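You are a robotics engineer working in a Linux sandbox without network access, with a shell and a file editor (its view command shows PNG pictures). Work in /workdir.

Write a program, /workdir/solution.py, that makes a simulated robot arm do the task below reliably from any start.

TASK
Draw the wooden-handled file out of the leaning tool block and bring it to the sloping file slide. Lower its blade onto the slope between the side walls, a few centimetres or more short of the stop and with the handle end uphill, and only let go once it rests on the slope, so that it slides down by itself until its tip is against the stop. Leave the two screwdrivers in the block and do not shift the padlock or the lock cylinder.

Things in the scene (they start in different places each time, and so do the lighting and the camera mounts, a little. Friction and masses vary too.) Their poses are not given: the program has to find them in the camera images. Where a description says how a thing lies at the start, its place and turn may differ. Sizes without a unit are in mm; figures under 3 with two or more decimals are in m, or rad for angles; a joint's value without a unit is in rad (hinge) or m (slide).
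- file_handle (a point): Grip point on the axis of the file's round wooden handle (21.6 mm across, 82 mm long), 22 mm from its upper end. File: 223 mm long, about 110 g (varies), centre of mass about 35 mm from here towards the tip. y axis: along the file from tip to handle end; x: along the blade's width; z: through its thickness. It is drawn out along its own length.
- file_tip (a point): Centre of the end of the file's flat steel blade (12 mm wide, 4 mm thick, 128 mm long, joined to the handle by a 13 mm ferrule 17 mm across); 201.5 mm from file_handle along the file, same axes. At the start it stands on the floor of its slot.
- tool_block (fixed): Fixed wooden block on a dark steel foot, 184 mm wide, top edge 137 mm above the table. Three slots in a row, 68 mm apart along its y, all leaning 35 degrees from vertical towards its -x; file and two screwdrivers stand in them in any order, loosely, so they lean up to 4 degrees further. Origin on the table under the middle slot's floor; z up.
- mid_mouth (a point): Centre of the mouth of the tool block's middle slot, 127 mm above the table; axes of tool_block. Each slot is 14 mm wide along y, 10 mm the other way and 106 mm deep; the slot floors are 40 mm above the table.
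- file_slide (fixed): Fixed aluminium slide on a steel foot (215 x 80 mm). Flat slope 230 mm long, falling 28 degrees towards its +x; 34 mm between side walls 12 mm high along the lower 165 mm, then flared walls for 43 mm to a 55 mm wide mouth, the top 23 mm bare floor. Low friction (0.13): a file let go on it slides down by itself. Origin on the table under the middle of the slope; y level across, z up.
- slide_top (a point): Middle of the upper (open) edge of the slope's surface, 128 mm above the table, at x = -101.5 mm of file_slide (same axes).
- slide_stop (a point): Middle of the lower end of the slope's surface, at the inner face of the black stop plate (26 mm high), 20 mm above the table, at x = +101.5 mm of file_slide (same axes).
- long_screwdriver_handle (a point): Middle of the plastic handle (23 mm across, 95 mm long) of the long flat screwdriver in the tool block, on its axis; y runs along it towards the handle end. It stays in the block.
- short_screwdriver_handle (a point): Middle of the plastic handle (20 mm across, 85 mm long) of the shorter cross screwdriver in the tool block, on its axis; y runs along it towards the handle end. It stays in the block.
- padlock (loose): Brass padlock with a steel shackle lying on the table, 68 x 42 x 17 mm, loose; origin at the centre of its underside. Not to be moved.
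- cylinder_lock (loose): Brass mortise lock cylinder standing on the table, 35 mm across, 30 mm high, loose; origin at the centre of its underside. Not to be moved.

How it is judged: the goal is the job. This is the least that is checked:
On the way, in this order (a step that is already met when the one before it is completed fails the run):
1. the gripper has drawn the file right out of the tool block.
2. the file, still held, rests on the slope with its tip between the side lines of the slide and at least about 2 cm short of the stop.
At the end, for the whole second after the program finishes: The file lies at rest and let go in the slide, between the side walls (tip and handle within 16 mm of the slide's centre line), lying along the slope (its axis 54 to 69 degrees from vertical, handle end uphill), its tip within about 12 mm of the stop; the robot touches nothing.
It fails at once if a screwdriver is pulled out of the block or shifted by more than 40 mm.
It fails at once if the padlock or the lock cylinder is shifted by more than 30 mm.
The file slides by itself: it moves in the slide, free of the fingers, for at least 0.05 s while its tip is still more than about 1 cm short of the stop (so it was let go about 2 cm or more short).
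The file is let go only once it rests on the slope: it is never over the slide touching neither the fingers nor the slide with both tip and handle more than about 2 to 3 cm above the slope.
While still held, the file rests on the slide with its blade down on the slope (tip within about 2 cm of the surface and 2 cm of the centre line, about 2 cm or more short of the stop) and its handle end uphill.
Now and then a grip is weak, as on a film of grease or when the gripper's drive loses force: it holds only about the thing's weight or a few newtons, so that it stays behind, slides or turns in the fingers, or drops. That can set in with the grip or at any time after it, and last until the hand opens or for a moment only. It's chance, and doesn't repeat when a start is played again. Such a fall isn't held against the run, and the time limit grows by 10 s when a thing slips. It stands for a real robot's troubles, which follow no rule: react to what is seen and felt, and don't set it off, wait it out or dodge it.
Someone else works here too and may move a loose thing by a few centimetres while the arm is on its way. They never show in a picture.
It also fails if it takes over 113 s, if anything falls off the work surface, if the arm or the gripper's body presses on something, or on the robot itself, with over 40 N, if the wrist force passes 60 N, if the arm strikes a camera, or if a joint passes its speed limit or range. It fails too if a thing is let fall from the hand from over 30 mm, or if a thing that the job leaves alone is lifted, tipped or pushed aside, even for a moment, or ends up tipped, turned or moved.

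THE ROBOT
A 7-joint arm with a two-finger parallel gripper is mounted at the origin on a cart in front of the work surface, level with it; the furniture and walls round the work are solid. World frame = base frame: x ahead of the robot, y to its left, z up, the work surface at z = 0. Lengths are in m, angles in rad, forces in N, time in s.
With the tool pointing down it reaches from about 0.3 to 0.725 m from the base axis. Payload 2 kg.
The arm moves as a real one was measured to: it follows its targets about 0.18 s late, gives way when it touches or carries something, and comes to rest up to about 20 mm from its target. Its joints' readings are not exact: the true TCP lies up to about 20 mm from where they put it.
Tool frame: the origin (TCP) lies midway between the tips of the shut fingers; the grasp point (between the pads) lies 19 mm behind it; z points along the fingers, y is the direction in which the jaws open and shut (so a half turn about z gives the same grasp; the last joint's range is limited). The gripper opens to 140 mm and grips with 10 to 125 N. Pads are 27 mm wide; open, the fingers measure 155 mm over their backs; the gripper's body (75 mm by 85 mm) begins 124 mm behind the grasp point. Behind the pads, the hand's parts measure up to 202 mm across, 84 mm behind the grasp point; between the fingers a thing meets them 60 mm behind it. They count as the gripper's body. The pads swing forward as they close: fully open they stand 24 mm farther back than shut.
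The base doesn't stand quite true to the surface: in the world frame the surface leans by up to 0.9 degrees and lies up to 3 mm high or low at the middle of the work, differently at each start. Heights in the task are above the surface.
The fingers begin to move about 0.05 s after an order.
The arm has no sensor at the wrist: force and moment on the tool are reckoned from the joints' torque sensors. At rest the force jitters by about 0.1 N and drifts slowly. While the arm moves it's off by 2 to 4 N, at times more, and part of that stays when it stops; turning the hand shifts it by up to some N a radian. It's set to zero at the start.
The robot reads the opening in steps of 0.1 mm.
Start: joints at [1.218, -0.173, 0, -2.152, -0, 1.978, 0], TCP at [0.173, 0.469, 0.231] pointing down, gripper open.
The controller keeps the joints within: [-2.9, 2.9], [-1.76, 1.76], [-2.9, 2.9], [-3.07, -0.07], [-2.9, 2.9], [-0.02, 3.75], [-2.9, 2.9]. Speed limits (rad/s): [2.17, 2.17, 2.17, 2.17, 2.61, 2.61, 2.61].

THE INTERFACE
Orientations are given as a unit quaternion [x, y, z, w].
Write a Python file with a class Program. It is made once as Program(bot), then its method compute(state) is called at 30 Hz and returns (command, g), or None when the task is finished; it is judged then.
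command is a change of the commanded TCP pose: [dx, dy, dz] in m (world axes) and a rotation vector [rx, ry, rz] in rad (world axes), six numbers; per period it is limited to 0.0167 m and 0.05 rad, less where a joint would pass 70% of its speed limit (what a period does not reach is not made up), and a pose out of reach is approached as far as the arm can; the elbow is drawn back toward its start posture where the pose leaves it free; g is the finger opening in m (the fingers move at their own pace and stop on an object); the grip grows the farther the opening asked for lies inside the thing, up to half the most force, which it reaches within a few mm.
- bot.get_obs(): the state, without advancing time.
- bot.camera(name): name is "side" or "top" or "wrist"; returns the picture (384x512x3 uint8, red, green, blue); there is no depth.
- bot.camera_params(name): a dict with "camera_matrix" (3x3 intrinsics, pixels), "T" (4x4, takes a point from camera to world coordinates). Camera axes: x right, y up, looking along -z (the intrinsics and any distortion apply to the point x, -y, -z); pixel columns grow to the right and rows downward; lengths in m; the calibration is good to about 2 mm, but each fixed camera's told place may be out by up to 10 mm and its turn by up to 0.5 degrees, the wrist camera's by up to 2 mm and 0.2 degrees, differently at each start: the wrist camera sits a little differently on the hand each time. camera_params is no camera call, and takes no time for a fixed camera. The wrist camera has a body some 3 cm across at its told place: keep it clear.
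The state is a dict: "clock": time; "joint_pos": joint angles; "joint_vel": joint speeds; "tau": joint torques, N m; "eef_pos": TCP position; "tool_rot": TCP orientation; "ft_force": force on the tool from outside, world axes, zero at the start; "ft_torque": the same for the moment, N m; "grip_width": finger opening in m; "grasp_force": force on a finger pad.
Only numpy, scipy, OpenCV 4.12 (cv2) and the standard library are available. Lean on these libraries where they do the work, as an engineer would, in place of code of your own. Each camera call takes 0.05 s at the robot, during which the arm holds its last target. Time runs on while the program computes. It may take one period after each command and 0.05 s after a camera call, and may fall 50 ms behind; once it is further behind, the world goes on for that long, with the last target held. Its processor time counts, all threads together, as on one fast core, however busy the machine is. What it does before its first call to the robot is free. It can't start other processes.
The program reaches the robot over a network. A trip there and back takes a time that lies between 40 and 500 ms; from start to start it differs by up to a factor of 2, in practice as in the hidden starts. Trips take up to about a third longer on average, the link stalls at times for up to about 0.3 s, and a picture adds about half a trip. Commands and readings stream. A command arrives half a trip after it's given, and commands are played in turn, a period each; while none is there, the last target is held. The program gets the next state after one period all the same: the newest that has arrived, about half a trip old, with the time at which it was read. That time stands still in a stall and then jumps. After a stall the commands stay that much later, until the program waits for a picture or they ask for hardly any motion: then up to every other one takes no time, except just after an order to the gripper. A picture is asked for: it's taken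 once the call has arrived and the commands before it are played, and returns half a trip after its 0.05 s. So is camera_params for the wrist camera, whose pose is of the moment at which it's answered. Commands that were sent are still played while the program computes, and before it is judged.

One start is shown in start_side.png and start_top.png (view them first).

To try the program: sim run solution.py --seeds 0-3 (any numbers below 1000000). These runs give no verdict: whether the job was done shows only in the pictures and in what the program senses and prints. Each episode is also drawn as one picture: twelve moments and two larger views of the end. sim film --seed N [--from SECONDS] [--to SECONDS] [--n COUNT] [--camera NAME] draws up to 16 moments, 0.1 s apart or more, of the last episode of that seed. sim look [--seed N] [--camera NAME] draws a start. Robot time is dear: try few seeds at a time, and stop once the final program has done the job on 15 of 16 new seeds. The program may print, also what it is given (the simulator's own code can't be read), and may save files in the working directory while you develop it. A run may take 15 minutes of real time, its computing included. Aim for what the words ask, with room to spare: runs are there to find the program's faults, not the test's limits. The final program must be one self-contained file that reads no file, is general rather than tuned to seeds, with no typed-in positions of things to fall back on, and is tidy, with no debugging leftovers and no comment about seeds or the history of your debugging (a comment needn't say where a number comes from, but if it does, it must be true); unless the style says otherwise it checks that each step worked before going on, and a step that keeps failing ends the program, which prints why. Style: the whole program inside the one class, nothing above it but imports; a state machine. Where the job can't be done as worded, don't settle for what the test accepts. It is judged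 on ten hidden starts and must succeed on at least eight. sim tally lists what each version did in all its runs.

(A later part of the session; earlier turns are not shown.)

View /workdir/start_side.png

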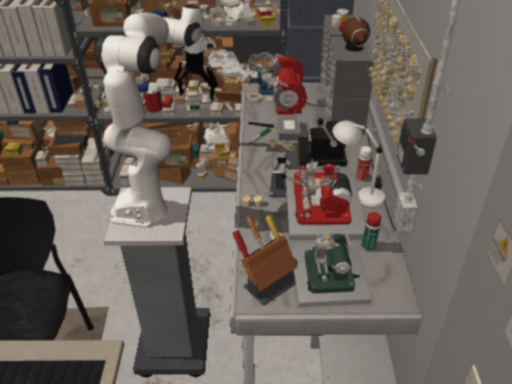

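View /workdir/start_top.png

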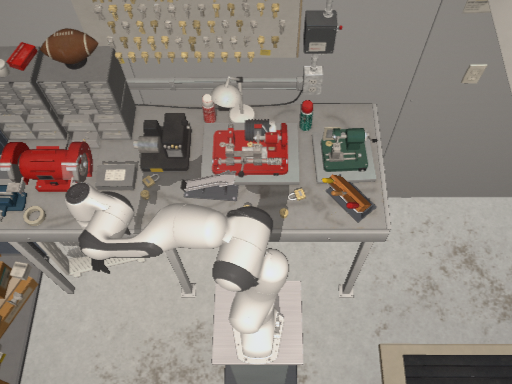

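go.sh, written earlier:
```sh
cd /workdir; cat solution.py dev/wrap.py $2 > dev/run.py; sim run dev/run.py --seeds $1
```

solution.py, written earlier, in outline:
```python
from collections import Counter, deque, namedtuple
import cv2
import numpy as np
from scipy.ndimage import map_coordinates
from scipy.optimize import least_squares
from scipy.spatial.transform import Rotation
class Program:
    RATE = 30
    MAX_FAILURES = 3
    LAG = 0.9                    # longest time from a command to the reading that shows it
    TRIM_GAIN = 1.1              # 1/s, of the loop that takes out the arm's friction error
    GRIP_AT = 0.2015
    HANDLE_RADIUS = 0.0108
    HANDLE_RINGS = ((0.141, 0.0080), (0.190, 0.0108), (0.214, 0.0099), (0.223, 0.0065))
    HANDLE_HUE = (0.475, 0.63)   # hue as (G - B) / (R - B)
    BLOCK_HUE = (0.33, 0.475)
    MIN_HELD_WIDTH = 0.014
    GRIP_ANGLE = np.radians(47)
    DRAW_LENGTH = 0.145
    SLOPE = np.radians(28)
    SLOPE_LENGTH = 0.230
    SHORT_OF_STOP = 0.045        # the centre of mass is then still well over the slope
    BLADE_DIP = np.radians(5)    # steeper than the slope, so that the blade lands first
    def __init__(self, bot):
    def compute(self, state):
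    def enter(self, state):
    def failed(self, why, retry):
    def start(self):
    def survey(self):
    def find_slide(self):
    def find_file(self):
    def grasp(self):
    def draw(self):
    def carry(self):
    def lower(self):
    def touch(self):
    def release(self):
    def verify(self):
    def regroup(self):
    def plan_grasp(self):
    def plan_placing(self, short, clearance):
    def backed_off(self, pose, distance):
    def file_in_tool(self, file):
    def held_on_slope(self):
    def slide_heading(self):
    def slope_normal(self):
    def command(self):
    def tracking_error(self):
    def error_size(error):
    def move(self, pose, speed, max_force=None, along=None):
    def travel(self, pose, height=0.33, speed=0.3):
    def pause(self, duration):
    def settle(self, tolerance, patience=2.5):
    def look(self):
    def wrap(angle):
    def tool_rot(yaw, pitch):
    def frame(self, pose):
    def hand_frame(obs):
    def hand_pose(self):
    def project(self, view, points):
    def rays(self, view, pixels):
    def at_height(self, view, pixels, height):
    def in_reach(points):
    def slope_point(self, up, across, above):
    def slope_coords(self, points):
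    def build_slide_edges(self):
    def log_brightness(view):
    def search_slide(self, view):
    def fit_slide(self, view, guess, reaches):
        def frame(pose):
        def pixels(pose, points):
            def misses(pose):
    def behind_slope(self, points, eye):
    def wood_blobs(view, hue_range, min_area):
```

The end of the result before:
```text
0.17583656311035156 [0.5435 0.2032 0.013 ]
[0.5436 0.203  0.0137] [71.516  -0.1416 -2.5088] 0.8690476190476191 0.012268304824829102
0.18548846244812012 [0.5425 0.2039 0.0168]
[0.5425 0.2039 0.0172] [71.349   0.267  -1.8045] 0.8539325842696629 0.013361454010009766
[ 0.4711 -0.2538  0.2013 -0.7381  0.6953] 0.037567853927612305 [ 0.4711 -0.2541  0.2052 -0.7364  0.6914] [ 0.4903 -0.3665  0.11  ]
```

```bash
cd /workdir; bash dev/go.sh 0
```

```text
seed 0: ran (55.67 s, 0.17 s of it while the program computed)
  peaks (forces smoothed over 0.04 s; joint_speed as a share of its limit): {'wrist_N': 3.35, 'joint_speed': 0.47}
  printed:
    0.6 -> survey err [-0.   0.   1.3] w 0.1399 gf 0.0
    5.5 -> find_slide err [-2.8  2.   3.1] w 0.1399 gf 0.0
      slide [0.5407 0.2016 0.0182] [71.3  0.6 -1.4] 0.9 moved [-5.  7. 10.]
    9.4 -> find_file err [1.2 3.7 5.5] w 0.1399 gf 0.0
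       tri (array([ 0.4694, -0.254 ,  0.1963]), array([-43.2,  39.8])) miss [0.4, 3.8]
    17.8 -> grasp err [-1.6 -1.8  2.7] w 0.1399 gf 0.0
       conf (array([ 0.4704, -0.2545,  0.1986]), array([-43. ,  40.3])) miss [0.64]
    28.8 -> draw err [-1.1 -0.7  0.5] w 0.019 gf 60.8
    32.0 -> carry err [-1.4  3.1 -2.9] w 0.019 gf 60.8
       held True [  2.    0.  -19.1  47. ] [ -2.5  -1.3 -24.9  46. ] tip,grip [[117.1, 10.4, 212.2], [316.8, 9.9, 238.6]] miss [0.6, 0.6, 1.92, 1.92]
    38.8 -> lower err [ 9.1 -2.9  5.1] w 0.019 gf 60.9
       held True [ -2.5  -1.3 -24.9  46. ] [ -2.7  -1.2 -25.4  45.9] tip,grip [[48.7, -4.6, 21.6], [249.5, -4.4, 37.7]] miss [0.35, 0.35, 1.88, 1.88]
    43.9 -> touch err [-4.4 -0.3  0.8] w 0.019 gf 60.9
       held True [ -2.7  -1.2 -25.4  45.9] [ -3.7  -1.3 -26.7  46.6] tip,grip [[44.8, -2.1, -3.7], [245.9, -1.9, 8.9]] miss [0.35, 0.35, 1.88, 1.88]
    49.9 -> release err [-3.5 -6.  -9.1] w 0.019 gf 62.8
    52.1 -> verify err [-8.  -4.5 -0.9] w 0.045 gf 0.0
       stop -0.0040557790108568526 miss [0.49]
    The file lies in the slide with its tip at the stop.
    54.1 -> done err [-4.9 -3.4  1.4] w 0.1001 gf 0.0
    /workdir/data/runs/000_79252.pkl
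seed 0 drawn, picture: /workdir/pics/film_3_0.png
1 run
```

View /workdir/pics/film_3_0.png

```bash
cd /workdir; cat > dev/show.py <<'E'
import sys,glob
from dev.u import *
from solution import Program
def load(n):
    d=pickle.load(open(glob.glob(f'data/runs/{int(n):03d}_*')[0],'rb'));P=Program(None);P.intrinsics=d['K'];P.mount=d['mount'];return d,P
def trace(n,states,step=4):
    d,P=load(n)
    for s,st,g,tr,o in d['L'][::step]:
        if s in states:
            Rg=P.tool_rot(*g[3:]);e=R.from_matrix(R.from_quat(st['tool_rot']).as_matrix()@Rg.T).as_rotvec(degrees=True)
            print(s,round(st['clock'],2),(g[:3]*1e3).round(),((st['eef_pos']-g[:3])*1e3).round(1),e.round(1),'trim',(tr[:3]*1e3).round(),'F',st['ft_force'].round(1),st['ft_torque'].round(2),round(st['grip_width']*1e3,1),round(st['grasp_force']))
if __name__=='__main__':
    d,P=load(sys.argv[1]);ims=[]
    for s,t,v,k in d['V']:
        v=P.View(*v);im=v.image[...,::-1].copy()
        for b in P.wood_blobs(v,P.HANDLE_HUE,100): cv2.polylines(im,[cv2.convexHull(b.astype(np.int32))],True,(0,255,0),1)
        cv2.putText(im,f'{s} {t:.1f}',(5,20),0,.6,(0,255,255),2);ims.append(im)
    while len(ims)%4: ims.append(0*ims[0])
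    cv2.imwrite('m.png',np.vstack([np.hstack(ims[i:i+4]) for i in range(0,len(ims),4)]))
E
python3 -m dev.show 0; python3 -c "
from dev.show import *
trace(0,['grasp','draw','touch','release'],5)"
```

View /workdir/m.png

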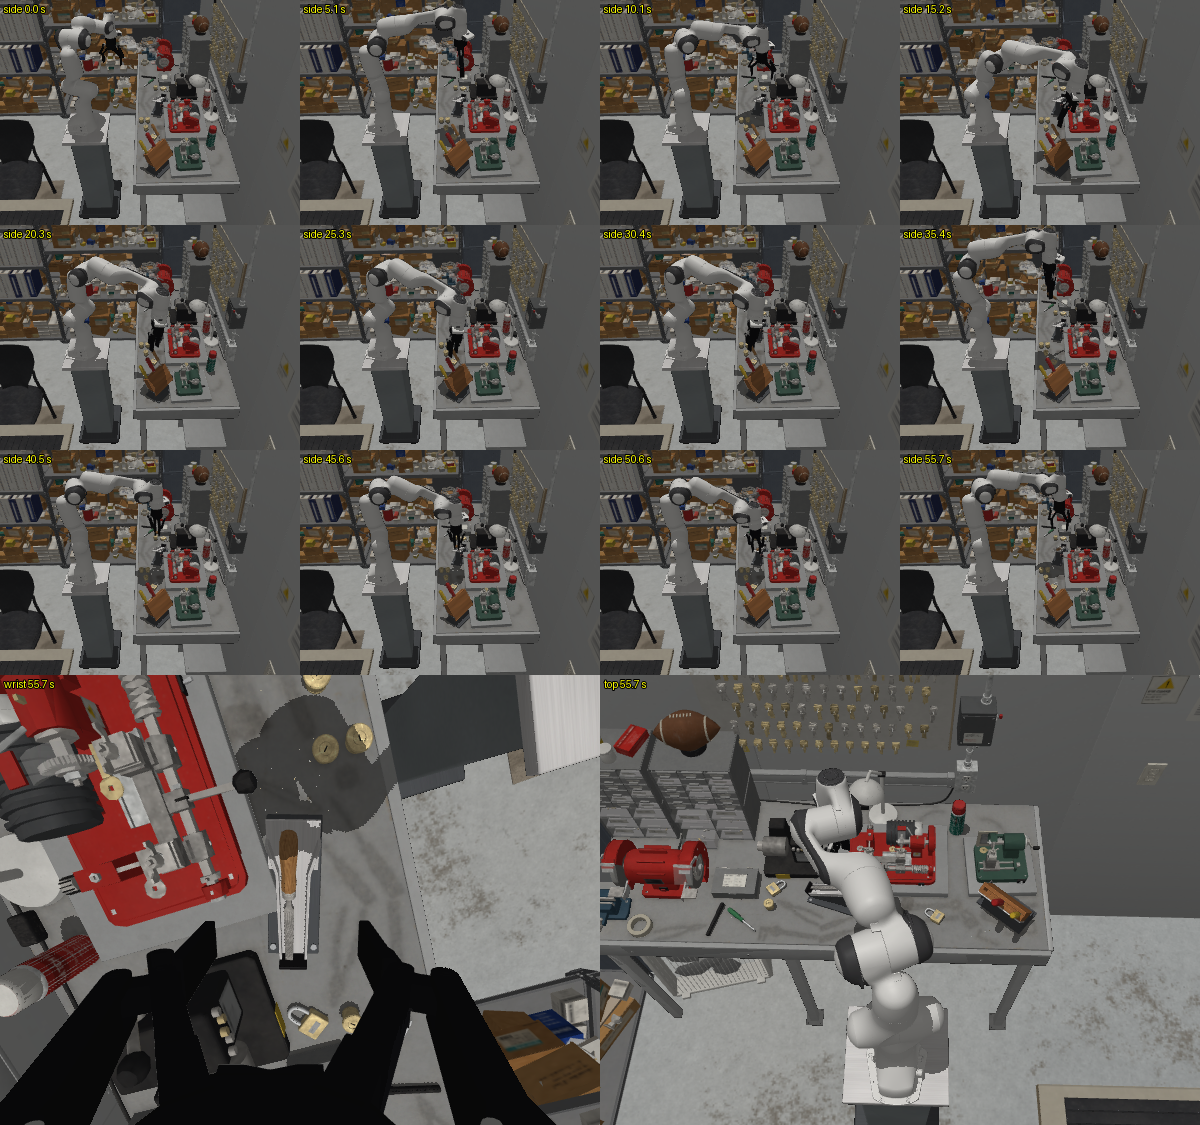

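```text
grasp 17.17 [ 452. -413.  290.] [ 1.3  0.6 -2. ] [ 0.9  0.2 -0.7] trim [0. 0. 0.] F [ 1.7 -5.5 -1.5] [-1.26 -0.44 -0.16] 139.9 0
grasp 17.94 [ 455. -394.  283.] [ -1.3 -18.8   4. ] [1.  0.6 0.6] trim [0. 0. 0.] F [ 1.  -6.2 -2.5] [-1.41 -0.32 -0.14] 139.9 0
grasp 18.11 [ 461. -351.  269.] [ -7.  -61.8  18.1] [1.5 1.2 2.6] trim [0. 0. 0.] F [ 1.2 -6.  -2.4] [-1.4  -0.35 -0.14] 139.9 0
grasp 18.27 [ 467. -302.  253.] [ -13.3 -110.7   34. ] [2.1 1.8 4.9] trim [0. 0. 0.] F [ 1.  -6.3 -2.7] [-1.45 -0.33 -0.14] 117.7 0
grasp 18.45 [ 472. -268.  242.] [ -13.  -139.7   41.1] [2.4 1.8 6.6] trim [0. 0. 0.] F [ 1.4 -7.6  0. ] [-1.49 -0.41 -0.16] 74.0 0
grasp 18.61 [ 473. -258.  239.] [  -4.8 -127.    34. ] [2.2 1.3 5.7] trim [0. 0. 0.] F [ 0.7 -7.2 -2.4] [-1.53 -0.24 -0.12] 44.0 0
grasp 18.78 [ 473. -258.  239.] [  8.5 -77.3  19.6] [1.7 1.  3.6] trim [0. 0. 0.] F [ 2.7 -4.7 -0.9] [-1.06 -0.54 -0.21] 44.0 0
grasp 18.95 [ 473. -258.  239.] [ 14.  -26.9   7.3] [1.1 0.9 2.2] trim [0. 0. 0.] F [ 3.3 -5.  -2.6] [-1.26 -0.61 -0.3 ] 44.0 0
grasp 19.12 [ 473. -258.  239.] [ 9.5 -1.   0.7] [0.8 0.9 1.5] trim [-2.  0. -0.] F [ 2.8 -2.6 -1. ] [-0.77 -0.58 -0.24] 44.0 0
grasp 19.28 [ 473. -258.  239.] [ 3.6  1.5 -0.5] [0.7 0.8 1.2] trim [-3. -0. -0.] F [ 1.9 -3.9 -1.8] [-0.95 -0.44 -0.19] 44.0 0
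grasp 19.44 [ 473. -258.  239.] [ 2.1  0.5 -1.1] [0.7 0.8 1.1] trim [-3. -0.  0.] F [ 1.7 -4.7 -2.4] [-1.1  -0.35 -0.17] 44.0 0
grasp 19.61 [ 473. -258.  239.] [ 2.   0.3 -2.1] [0.7 0.7 1. ] trim [-3. -0.  0.] F [ 2.6 -3.7 -1.6] [-0.89 -0.52 -0.19] 44.0 0
grasp 19.78 [ 473. -258.  239.] [ 1.2  0.2 -2.6] [0.6 0.6 0.8] trim [-3. -0.  0.] F [ 2.3 -4.  -0.8] [-0.91 -0.48 -0.19] 44.0 0
grasp 19.95 [ 473. -258.  239.] [ 0.3  0.1 -2.2] [0.4 0.4 0.6] trim [-3. -0.  0.] F [ 2.  -4.2 -0.8] [-0.92 -0.43 -0.19] 44.0 0
grasp 20.12 [ 473. -258.  239.] [-0.3  0.3 -1.6] [0.4 0.4 0.5] trim [-3. -0.  0.] F [ 2.  -3.4 -0.7] [-0.81 -0.45 -0.17] 44.0 0
grasp 20.87 [ 473. -258.  237.] [-0.6  0.2  0.4] [0.5 0.5 0.3] trim [-3. -0.  0.] F [ 2.6 -3.9 -1. ] [-0.9  -0.53 -0.22] 44.0 0
grasp 21.03 [ 473. -257.  233.] [-0.6 -0.1  4.1] [0.7 0.7 0.2] trim [-3. -0.  0.] F [ 2.6 -3.9 -1. ] [-0.89 -0.52 -0.21] 44.0 0
grasp 21.2 [ 473. -257.  231.] [-0.5 -0.3  5.6] [0.7 0.8 0.1] trim [-3. -0.  0.] F [ 2.5 -3.8 -0.8] [-0.88 -0.5  -0.2 ] 44.0 0
grasp 21.37 [ 473. -257.  231.] [-0.1 -0.5  4.6] [0.7 0.6 0.1] trim [-3. -0.  0.] F [ 2.  -3.6  0.3] [-0.79 -0.45 -0.17] 44.0 0
grasp 21.53 [ 473. -257.  231.] [ 0.2 -0.8  1.3] [0.6 0.4 0.1] trim [-3. -0.  0.] F [ 1.9 -3.2 -1.2] [-0.79 -0.39 -0.16] 44.0 0
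grasp 21.69 [ 473. -257.  231.] [-0.2 -0.6 -1.8] [0.5 0.4 0.1] trim [-3. -0.  0.] F [ 2.2 -3.7 -2.2] [-0.91 -0.42 -0.19] 44.0 0
grasp 21.87 [ 473. -257.  231.] [-0.8 -0.3 -2.6] [0.5 0.4 0.1] trim [-3. -0.  1.] F [ 2.7 -3.5 -1.6] [-0.83 -0.49 -0.2 ] 44.0 0
grasp 22.03 [ 473. -257.  231.] [-0.9 -0.2 -2.2] [0.5 0.3 0.1] trim [-3. -0.  1.] F [ 2.4 -3.3 -1.5] [-0.81 -0.45 -0.19] 44.0 0
grasp 22.2 [ 473. -257.  231.] [-0.9 -0.2 -1.9] [0.4 0.3 0.1] trim [-3.  0.  2.] F [ 2.4 -3.5 -1.8] [-0.84 -0.45 -0.2 ] 44.0 0
grasp 22.36 [ 473. -257.  231.] [-0.8 -0.3 -1.7] [0.4 0.2 0.1] trim [-3.  0.  2.] F [ 2.3 -3.2 -1.6] [-0.79 -0.44 -0.18] 44.0 0
grasp 22.53 [ 473. -257.  231.] [-0.7 -0.4 -0.9] [0.4 0.1 0.1] trim [-3.  0.  2.] F [ 2.5 -3.3 -1.8] [-0.8  -0.46 -0.19] 44.0 0
grasp 22.69 [ 473. -257.  228.] [-0.4 -0.7  2.5] [0.3 0.1 0.1] trim [-2.  0.  2.] F [ 2.4 -3.7 -2.2] [-0.89 -0.43 -0.19] 44.0 0
grasp 22.87 [ 472. -256.  222.] [ 0.2 -1.1  8.4] [ 0.3 -0.   0.1] trim [-2.  0.  2.] F [ 2.6 -3.2 -2.1] [-0.81 -0.44 -0.19] 44.0 0
grasp 23.03 [ 472. -256.  217.] [ 0.7 -1.7 14.6] [ 0.2 -0.1  0.1] trim [-2.  0.  2.] F [ 2.5 -3.9 -1.9] [-0.91 -0.45 -0.21] 44.0 0
grasp 23.19 [ 471. -255.  211.] [ 1.4 -2.2 19.2] [ 0.2 -0.2  0.1] trim [-2.  0.  2.] F [ 1.6 -3.5 -2. ] [-0.85 -0.28 -0.16] 44.0 0
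grasp 23.37 [ 471. -255.  205.] [ 1.6 -2.6 20.6] [ 0.1 -0.2  0. ] trim [-2.  1.  2.] F [ 1.7 -3.9 -1.1] [-0.88 -0.31 -0.18] 44.0 0
grasp 23.52 [ 470. -255.  199.] [ 1.3 -2.7 20.8] [ 0.1 -0.2 -0. ] trim [-2.  1.  2.] F [ 1.8 -4.3 -0.6] [-0.93 -0.35 -0.19] 44.0 0
grasp 23.7 [ 470. -254.  193.] [ 1.  -2.5 20.5] [ 0.1 -0.2 -0.1] trim [-2.  1.  2.] F [ 0.9 -6.2 -0.2] [-1.22 -0.21 -0.2 ] 44.0 0
grasp 23.87 [ 469. -254.  187.] [ 0.8 -2.1 20.7] [ 0.1 -0.2 -0.1] trim [-2.  1.  2.] F [ 1.3 -6.2 -1.3] [-1.28 -0.26 -0.22] 44.0 0
grasp 24.03 [ 469. -253.  183.] [ 0.4 -1.4 19.2] [ 0.1 -0.2 -0.1] trim [-2.  1.  2.] F [ 2.4 -5.5 -2.3] [-1.18 -0.41 -0.24] 44.0 0
grasp 24.2 [ 469. -253.  182.] [-0.3 -0.6 14.9] [ 0.1 -0.2 -0.1] trim [-1.  1.  2.] F [ 2.7 -6.2 -1.5] [-1.26 -0.48 -0.27] 44.0 0
grasp 24.36 [ 469. -253.  182.] [-1.1  0.4  9.7] [ 0.  -0.2 -0.1] trim [-1.  1.  2.] F [ 3.4 -6.7 -0.5] [-1.32 -0.63 -0.32] 44.0 0
grasp 24.53 [ 469. -253.  182.] [-2.   1.4  4.8] [ 0.  -0.2 -0.1] trim [-1.  1.  2.] F [ 1.3 -5.5 -0.5] [-1.11 -0.28 -0.2 ] 44.0 0
grasp 24.7 [ 469. -253.  182.] [-2.6  2.   2.5] [ 0.  -0.2 -0.1] trim [-0.  0.  2.] F [ 0.7 -4.5 -0.2] [-0.94 -0.2  -0.15] 44.0 0
grasp 24.87 [ 469. -253.  182.] [-2.6  2.2  2.3] [ 0.  -0.2 -0.1] trim [ 0. -0.  2.] F [ 0.5 -4.6 -0.1] [-0.93 -0.14 -0.14] 44.0 0
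grasp 25.03 [ 469. -253.  182.] [-2.5  2.2  2.3] [ 0.  -0.2 -0.1] trim [ 1. -1.  1.] F [ 0.6 -4.6 -0.1] [-0.97 -0.15 -0.15] 44.0 0
grasp 25.2 [ 469. -253.  182.] [-2.6  2.2  2.3] [ 0.  -0.2 -0.1] trim [ 1. -1.  1.] F [ 0.5 -4.6 -0.3] [-0.95 -0.14 -0.13] 44.0 0
grasp 25.37 [ 469. -253.  182.] [-2.6  2.1  2.3] [-0.  -0.1 -0. ] trim [ 2. -1.  1.] F [ 0.5 -4.6 -0.3] [-0.95 -0.15 -0.14] 44.0 0
grasp 25.53 [ 469. -253.  182.] [-2.6  2.   2.3] [-0.  -0.1 -0. ] trim [ 2. -2.  0.] F [ 0.5 -4.7 -0. ] [-0.95 -0.16 -0.14] 44.0 0
grasp 25.7 [ 469. -253.  182.] [-2.6  1.9  2.3] [-0.1 -0.1 -0. ] trim [ 3. -2. -0.] F [ 0.6 -4.8  0.2] [-0.96 -0.18 -0.15] 44.0 0
grasp 25.87 [ 469. -253.  182.] [-2.5  1.8  2.1] [-0.1 -0.1 -0. ] trim [ 3. -2. -1.] F [ 0.4 -4.6  0.2] [-0.92 -0.15 -0.13] 44.0 0
grasp 26.03 [ 469. -253.  182.] [-2.4  1.6  1.4] [-0.1 -0.1  0. ] trim [ 4. -3. -1.] F [ 0.8 -4.6  1.1] [-0.88 -0.22 -0.15] 44.0 0
grasp 26.18 [ 469. -253.  182.] [-2.3  1.5  0.7] [-0.1 -0.1  0. ] trim [ 4. -3. -1.] F [ 0.8 -5.1  0.8] [-0.99 -0.22 -0.16] 44.0 0
grasp 26.37 [ 469. -253.  182.] [-2.1  1.4 -0.1] [-0.1 -0.1  0. ] trim [ 4. -3. -1.] F [ 0.5 -5.4  0.1] [-1.06 -0.16 -0.15] 44.0 0
grasp 26.53 [ 469. -253.  182.] [-2.1  1.3 -0.7] [-0. -0.  0.] trim [ 5. -4. -1.] F [ 0.2 -5.6  0.3] [-1.09 -0.11 -0.15] 44.0 0
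grasp 26.7 [ 469. -253.  182.] [-2.   1.3 -1.2] [-0. -0.  0.] trim [ 5. -4. -1.] F [-0.  -5.8 -0.1] [-1.15 -0.06 -0.14] 44.0 0
grasp 26.87 [ 469. -253.  182.] [-2.   1.2 -1.5] [-0. -0.  0.] trim [ 6. -4. -1.] F [ 0.1 -6.3 -0.2] [-1.22 -0.09 -0.16] 44.0 0
grasp 26.92 [ 469. -253.  182.] [-1.9  1.2 -1.6] [-0. -0.  0.] trim [ 6. -4. -0.] F [ 0.1 -6.3 -0.2] [-1.24 -0.08 -0.16] 44.0 0
grasp 27.2 [ 469. -253.  182.] [-1.9  1.2 -1.8] [-0. -0.  0.] trim [ 6. -4. -0.] F [ 0.3 -6.1 -0.3] [-1.2  -0.12 -0.17] 44.0 0
grasp 27.37 [ 469. -253.  182.] [-1.9  1.2 -1.8] [-0. -0.  0.] trim [ 7. -5.  0.] F [ 0.4 -6.1 -0.4] [-1.2  -0.14 -0.17] 44.0 0
grasp 27.53 [ 469. -253.  182.] [-1.9  1.2 -1.8] [-0. -0.  0.] trim [ 7. -5.  1.] F [ 0.5 -6.  -0.3] [-1.2  -0.14 -0.17] 44.0 0
grasp 27.7 [ 469. -253.  182.] [-1.8  1.1 -1.7] [-0. -0.  0.] trim [ 7. -5.  1.] F [ 0.4 -6.  -0.6] [-1.19 -0.11 -0.16] 44.0 0
grasp 27.86 [ 469. -253.  182.] [-1.3  0.9 -1.5] [-0.1 -0.1  0. ] trim [ 7. -5.  1.] F [-0.1 -5.9 -0.7] [-1.19 -0.04 -0.15] 44.0 0
grasp 28.02 [ 469. -253.  182.] [-0.7  0.5 -1.2] [-0.1 -0.1  0. ] trim [ 7. -5.  1.] F [-0.3 -5.9 -0.7] [-1.18  0.02 -0.13] 44.0 0
grasp 28.2 [ 469. -253.  182.] [-0.   0.2 -0.9] [-0.1 -0.1  0. ] trim [ 7. -5.  1.] F [-0.4 -5.7 -1.2] [-1.17  0.02 -0.12] 41.7 0
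grasp 28.37 [ 469. -253.  182.] [ 1.1  0.6 -0.4] [-0.1 -0.2  0.1] trim [ 7. -5.  1.] F [-0.5 -4.9 -0.4] [-0.96  0.28 -0.19] 19.0 61
grasp 28.53 [ 469. -253.  182.] [ 1.1  0.7 -0.5] [-0.2 -0.2  0. ] trim [ 7. -5.  1.] F [-0.2 -4.9  0.3] [-0.83  0.22 -0.17] 19.0 61
grasp 28.7 [ 469. -253.  182.] [ 1.1  0.7 -0.5] [-0.2 -0.2  0. ] trim [ 7. -5.  1.] F [-0.1 -4.8  0.2] [-0.82  0.21 -0.18] 19.0 61
draw 28.87 [ 468. -253.  183.] [ 1.7  0.1 -1.4] [-0.2 -0.2  0. ] trim [ 7. -5.  1.] F [-0.1 -4.6  0.2] [-0.79  0.22 -0.17] 19.0 61
draw 29.02 [ 466. -250.  187.] [ 4.5 -2.5 -6. ] [-0.2 -0.2  0. ] trim [ 7. -5.  1.] F [-0.1 -4.7  0.3] [-0.8   0.21 -0.18] 19.0 61
draw 29.2 [ 461. -246.  195.] [  9.2  -6.9 -13.6] [-0.2 -0.2  0. ] trim [ 7. -5.  1.] F [-0.1 -4.8  0.3] [-0.81  0.21 -0.18] 19.0 61
draw 29.37 [ 456. -241.  202.] [ 14.  -11.3 -21.2] [-0.2 -0.2  0. ] trim [ 6. -5.  1.] F [-0.1 -4.7  0.2] [-0.8   0.21 -0.18] 19.0 61
draw 29.53 [ 451. -237.  210.] [ 18.8 -15.8 -28.8] [-0.2 -0.2  0. ] trim [ 6. -5.  1.] F [-0.4 -4.6 -0.4] [-0.8   0.25 -0.17] 19.0 61
draw 29.68 [ 447. -232.  218.] [ 23.9 -20.1 -35.8] [-0.2 -0.3  0. ] trim [ 6. -6.  1.] F [ 0.8 -5.1 -3.7] [-0.96  0.02 -0.2 ] 19.0 61
draw 29.86 [ 442. -228.  225.] [ 27.2 -22.4 -39.2] [-0.2 -0.2  0. ] trim [ 5. -6.  1.] F [ 1.1 -4.5 -3.7] [-0.82 -0.   -0.18] 19.0 61
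draw 30.02 [ 437. -223.  233.] [ 28.2 -23.4 -38.1] [-0.1 -0.1 -0. ] trim [ 5. -6.  1.] F [ 1.6 -5.  -3.6] [-0.87 -0.03 -0.24] 19.0 61
draw 30.15 [ 432. -219.  241.] [ 29.5 -24.8 -38.3] [-0.   0.1 -0. ] trim [ 4. -6.  0.] F [ 1.7 -4.4 -3. ] [-0.72 -0.04 -0.23] 19.0 61
draw 30.37 [ 427. -215.  248.] [ 28.3 -24.  -34.8] [-0.   0.1  0. ] trim [ 3. -5.  0.] F [ 2.6 -4.6 -4.5] [-0.86 -0.22 -0.27] 19.0 61
draw 30.53 [ 423. -210.  256.] [ 28.9 -24.9 -35.1] [-0.1  0.   0. ] trim [ 2. -5. -0.] F [ 1.8 -5.4 -3.3] [-0.92 -0.08 -0.26] 19.0 61
draw 30.7 [ 418. -206.  264.] [ 31.3 -27.5 -39.6] [-0.1 -0.   0. ] trim [ 1. -4. -1.] F [ 2.6 -5.  -2.9] [-0.89 -0.34 -0.26] 19.0 61
draw 30.87 [ 413. -201.  271.] [ 33.1 -29.6 -42.4] [-0.1 -0.   0. ] trim [-0. -3. -0.] F [ 2.1 -5.5 -1.9] [-0.99 -0.32 -0.24] 19.0 61
draw 31.03 [ 408. -197.  279.] [ 33.1 -30.  -41.8] [-0.2 -0.1  0. ] trim [-2. -2.  0.] F [ 2.2 -6.5 -3.3] [-1.24 -0.32 -0.28] 19.0 61
draw 31.19 [ 404. -192.  287.] [ 32.7 -29.9 -40.9] [-0.3 -0.2  0. ] trim [-3. -0.  0.] F [ 2.6 -5.2 -2.9] [-1.05 -0.41 -0.25] 19.0 61
draw 31.36 [ 401. -190.  291.] [ 30.3 -28.1 -37.3] [-0.4 -0.3  0.1] trim [-4.  1.  0.] F [ 2.7 -5.6 -3.1] [-1.18 -0.48 -0.26] 19.0 61
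draw 31.52 [ 400. -189.  292.] [ 25.2 -23.9 -29.9] [-0.4 -0.4  0.1] trim [-6.  2.  0.] F [ 1.7 -5.  -2.9] [-1.08 -0.33 -0.2 ] 19.0 61
draw 31.7 [ 400. -189.  292.] [ 18.5 -18.2 -21.1] [-0.4 -0.3  0.1] trim [-7.  3.  0.] F [ 2.6 -5.2 -2.7] [-1.11 -0.47 -0.24] 19.0 61
draw 31.87 [ 400. -189.  292.] [ 12.1 -12.7 -12.8] [-0.5 -0.3  0.1] trim [-7.  4.  0.] F [ 2.7 -5.6 -2.4] [-1.16 -0.5  -0.26] 19.0 61
touch 44.0 [509. 114. 165.] [ 4.3  0.2 -0.1] [ 0.3 -0.8  0.2] trim [12.  4.  5.] F [-1.2  1.4 -1.1] [-0.3   0.4   0.03] 19.0 61
touch 44.17 [509. 114. 162.] [ 4.1 -0.5  2.9] [ 0.3 -0.8  0.2] trim [12.  4.  5.] F [-1.1  1.4 -1.1] [-0.32  0.39  0.03] 19.0 61
touch 44.33 [509. 115. 159.] [ 3.8 -1.3  6.4] [ 0.2 -0.8  0.2] trim [12.  4.  5.] F [-1.2  1.4 -1.1] [-0.32  0.39  0.03] 19.0 61
touch 44.5 [509. 115. 158.] [ 3.7 -1.5  7.3] [ 0.2 -0.7  0.2] trim [12.  4.  5.] F [-1.   1.4 -1.1] [-0.32  0.37  0.02] 19.0 61
touch 44.67 [509. 115. 158.] [ 3.2 -1.6  6. ] [ 0.1 -0.6  0.2] trim [12.  4.  5.] F [-1.3  1.6 -0.4] [-0.24  0.42  0.03] 19.0 61
touch 44.83 [509. 115. 158.] [ 2.3 -1.6  3.1] [ 0.1 -0.3  0.2] trim [12.  4.  5.] F [-1.2  0.9 -0.8] [-0.38  0.39  0.04] 19.0 61
touch 45.0 [509. 115. 158.] [ 1.3 -1.5  0.3] [ 0.  -0.   0.2] trim [11.  4.  5.] F [-0.2  0.3 -1.5] [-0.51  0.21  0.01] 19.0 61
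touch 45.17 [509. 115. 158.] [ 1.1 -1.4 -0.2] [0.  0.1 0.2] trim [11.  5.  5.] F [-0.2 -0.3 -1.6] [-0.62  0.16  0.02] 19.0 61
touch 45.33 [509. 115. 158.] [ 1.1 -1.4 -0.2] [0.  0.1 0.3] trim [11.  5.  5.] F [-0.2 -0.2 -1.7] [-0.61  0.18  0.03] 19.0 61
touch 45.5 [509. 115. 158.] [ 1.1 -1.   0.1] [0.  0.1 0.3] trim [11.  5.  5.] F [-0.4 -0.4 -1.8] [-0.64  0.2   0.04] 19.0 61
touch 45.67 [509. 115. 156.] [ 1.2 -0.1  1.3] [0.  0.1 0.3] trim [11.  5.  5.] F [-0.6 -0.4 -1.8] [-0.66  0.22  0.05] 19.0 61
touch 45.83 [509. 114. 154.] [1.4 1.1 3.1] [0.  0.1 0.3] trim [10.  5.  5.] F [-0.5 -0.2 -1.6] [-0.6   0.24  0.04] 19.0 61
touch 46.0 [509. 113. 153.] [1.7 2.3 4.9] [0.  0.1 0.4] trim [10.  5.  5.] F [-0.5  0.1 -1.8] [-0.57  0.21  0.03] 19.0 61
touch 46.16 [508. 112. 151.] [2.  3.2 6.7] [0.  0.1 0.4] trim [10.  5.  5.] F [-0.5 -0.1 -1.8] [-0.6   0.22  0.04] 19.0 61
touch 46.33 [508. 111. 149.] [2.6 4.1 8.1] [-0.   0.   0.3] trim [10.  5.  5.] F [-0.6  0.  -1.6] [-0.56  0.25  0.03] 19.0 61
touch 46.5 [508. 110. 147.] [3.4 4.9 8.6] [-0.   0.   0.3] trim [10.  5.  5.] F [-1.5 -0.3 -2.2] [-0.64  0.36  0.09] 19.0 61
touch 46.67 [507. 109. 146.] [4.1 5.7 8.9] [-0.   0.   0.3] trim [9. 5. 5.] F [-0.9 -0.2 -1.4] [-0.59  0.3   0.06] 19.0 61
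touch 46.83 [507. 108. 144.] [4.7 6.6 9.3] [-0.   0.1  0.2] trim [9. 5. 5.] F [-0.1 -0.2 -1.3] [-0.57  0.2   0.02] 19.0 61
touch 47.0 [507. 107. 142.] [4.6 7.3 9.2] [-0.1  0.1  0.1] trim [8. 5. 5.] F [-0.3  0.3 -1.3] [-0.5   0.2   0.01] 19.0 61
touch 47.16 [507. 106. 140.] [4.3 7.7 9.3] [-0.1  0.1  0. ] trim [7. 4. 5.] F [ 0.   1.2 -0.6] [-0.3   0.18 -0.03] 19.0 61
touch 47.33 [506. 105. 139.] [3.8 7.5 9.2] [-0.1  0.1 -0.1] trim [7. 4. 5.] F [-0.9  1.4  0.2] [-0.23  0.36  0.01] 19.0 61
touch 47.5 [506. 104. 137.] [3.3 7.3 9.1] [-0.1  0.1 -0.3] trim [7. 3. 5.] F [-0.5  0.7 -0.6] [-0.4   0.26  0.01] 19.0 61
touch 47.67 [506. 103. 135.] [2.8 7.  8.9] [-0.1  0.1 -0.5] trim [6. 3. 5.] F [-0.5  0.2 -0.5] [-0.46  0.27  0.03] 19.0 61
touch 47.83 [506. 103. 133.] [2.3 6.7 8.8] [-0.1  0.2 -0.7] trim [6. 2. 5.] F [-0.8  0.5 -0.5] [-0.42  0.31  0.04] 19.0 61
touch 48.0 [505. 102. 131.] [2.1 6.7 9. ] [-0.   0.1 -0.7] trim [6. 2. 5.] F [ 0.3  0.9 -0.3] [-0.19  0.09 -0.03] 19.0 61
touch 48.17 [505. 101. 130.] [ 2.5  7.3 10. ] [ 0.1  0.  -0.6] trim [6. 2. 5.] F [-0.6  0.5  0. ] [-0.16  0.22  0.05] 19.0 61
touch 48.33 [505. 100. 128.] [ 2.8  7.5 10.4] [ 0.2 -0.1 -0.6] trim [5. 1. 5.] F [-0.6  0.3  0.9] [-0.05  0.22  0.08] 19.0 61
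touch 48.5 [505. 100. 128.] [ 2.9  7.2 10. ] [ 0.3 -0.2 -0.4] trim [5. 1. 5.] F [-0.4  0.6  1.5] [0.14 0.15 0.06] 19.0 61
touch 48.66 [505. 100. 128.] [3.  6.9 9.4] [ 0.4 -0.3 -0.3] trim [ 5. -0.  4.] F [-1.   1.1  2.7] [0.34 0.28 0.08] 19.0 62
touch 48.83 [505. 100. 128.] [3.2 6.7 9.3] [ 0.5 -0.3 -0.2] trim [ 5. -0.  4.] F [-0.9  2.   3.6] [0.54 0.28 0.04] 19.0 63
touch 48.98 [505. 100. 128.] [3.3 6.6 9.2] [ 0.5 -0.4 -0.2] trim [ 5. -0.  4.] F [-0.7  2.3  3.8] [0.64 0.24 0.04] 19.0 63
touch 49.16 [505. 100. 128.] [3.4 6.3 9.2] [ 0.5 -0.4 -0.1] trim [ 5. -0.  4.] F [-1.1  2.5  4.2] [0.74 0.27 0.06] 19.0 63
touch 49.33 [505. 100. 128.] [3.5 6.2 9.1] [ 0.5 -0.4 -0. ] trim [ 5. -0.  4.] F [-0.8  2.6  4.4] [0.78 0.22 0.05] 19.0 63
release 50.07 [505. 100. 128.] [3.5 6.  9.1] [ 0.5 -0.4 -0. ] trim [ 5. -0.  4.] F [-0.6  2.5  4.1] [0.77 0.17 0.06] 19.0 63
release 50.22 [505. 100. 128.] [3.5 6.  9.1] [ 0.5 -0.4 -0. ] trim [ 5. -0.  4.] F [-0.6  2.4  4. ] [0.77 0.17 0.05] 19.0 63
release 50.4 [505. 100. 128.] [2.8 5.4 8.3] [ 0.5 -0.4 -0.1] trim [ 5. -0.  4.] F [-0.2  1.7  1.1] [-0.14  0.22 -0.03] 35.2 0
release 50.55 [505. 100. 128.] [1.9 3.2 6.8] [ 0.5 -0.3 -0.1] trim [ 5. -0.  4.] F [-1.   1.3  1.5] [-0.09  0.25  0.03] 45.0 1
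release 50.73 [505. 100. 128.] [2.  2.7 6.7] [ 0.5 -0.3 -0.2] trim [ 5. -0.  4.] F [-0.7  1.4  1.4] [-0.09  0.2   0.02] 45.0 1
release 50.89 [505. 100. 128.] [2.  2.7 6.7] [ 0.5 -0.3 -0.2] trim [ 5. -0.  4.] F [-0.7  1.5  1.3] [-0.08  0.19  0.02] 45.0 1
release 51.05 [505. 100. 133.] [2.  2.7 1.5] [ 0.5 -0.3 -0.2] trim [ 5. -0.  4.] F [-0.7  1.4  1.4] [-0.09  0.21  0.02] 45.0 1
release 51.23 [505. 100. 147.] [  2.    2.7 -12.3] [ 0.5 -0.3 -0.2] trim [ 5. -0.  4.] F [-0.7  1.4  1.3] [-0.1   0.21  0.01] 45.0 1
release 51.39 [505. 100. 164.] [  2.    2.7 -29.6] [ 0.5 -0.3 -0.2] trim [ 5. -0.  4.] F [-0.7  1.5  1.3] [-0.09  0.2   0.02] 45.0 1
release 51.57 [505. 100. 182.] [  2.    2.7 -46.9] [ 0.5 -0.3 -0.2] trim [ 5. -0.  4.] F [-0.7  1.6  1.2] [-0.08  0.2   0.01] 45.0 1
release 51.73 [505. 100. 199.] [  3.1   2.5 -61.9] [ 0.5 -0.5 -0.2] trim [ 5. -0.  4.] F [-0.5  0.1 -2.1] [-0.54  0.2   0.02] 45.0 0
release 51.9 [505. 100. 213.] [  7.1   3.3 -63.6] [ 0.8 -1.3 -0.1] trim [ 5. -0.  4.] F [-1.7 -0.3 -2.3] [-0.63  0.4   0.11] 45.0 0
release 52.07 [505. 100. 218.] [  8.    4.4 -49.8] [ 1.1 -1.6  0.3] trim [ 5. -0.  4.] F [-0.9  0.1 -2.7] [-0.62  0.25  0.05] 45.0 0
```

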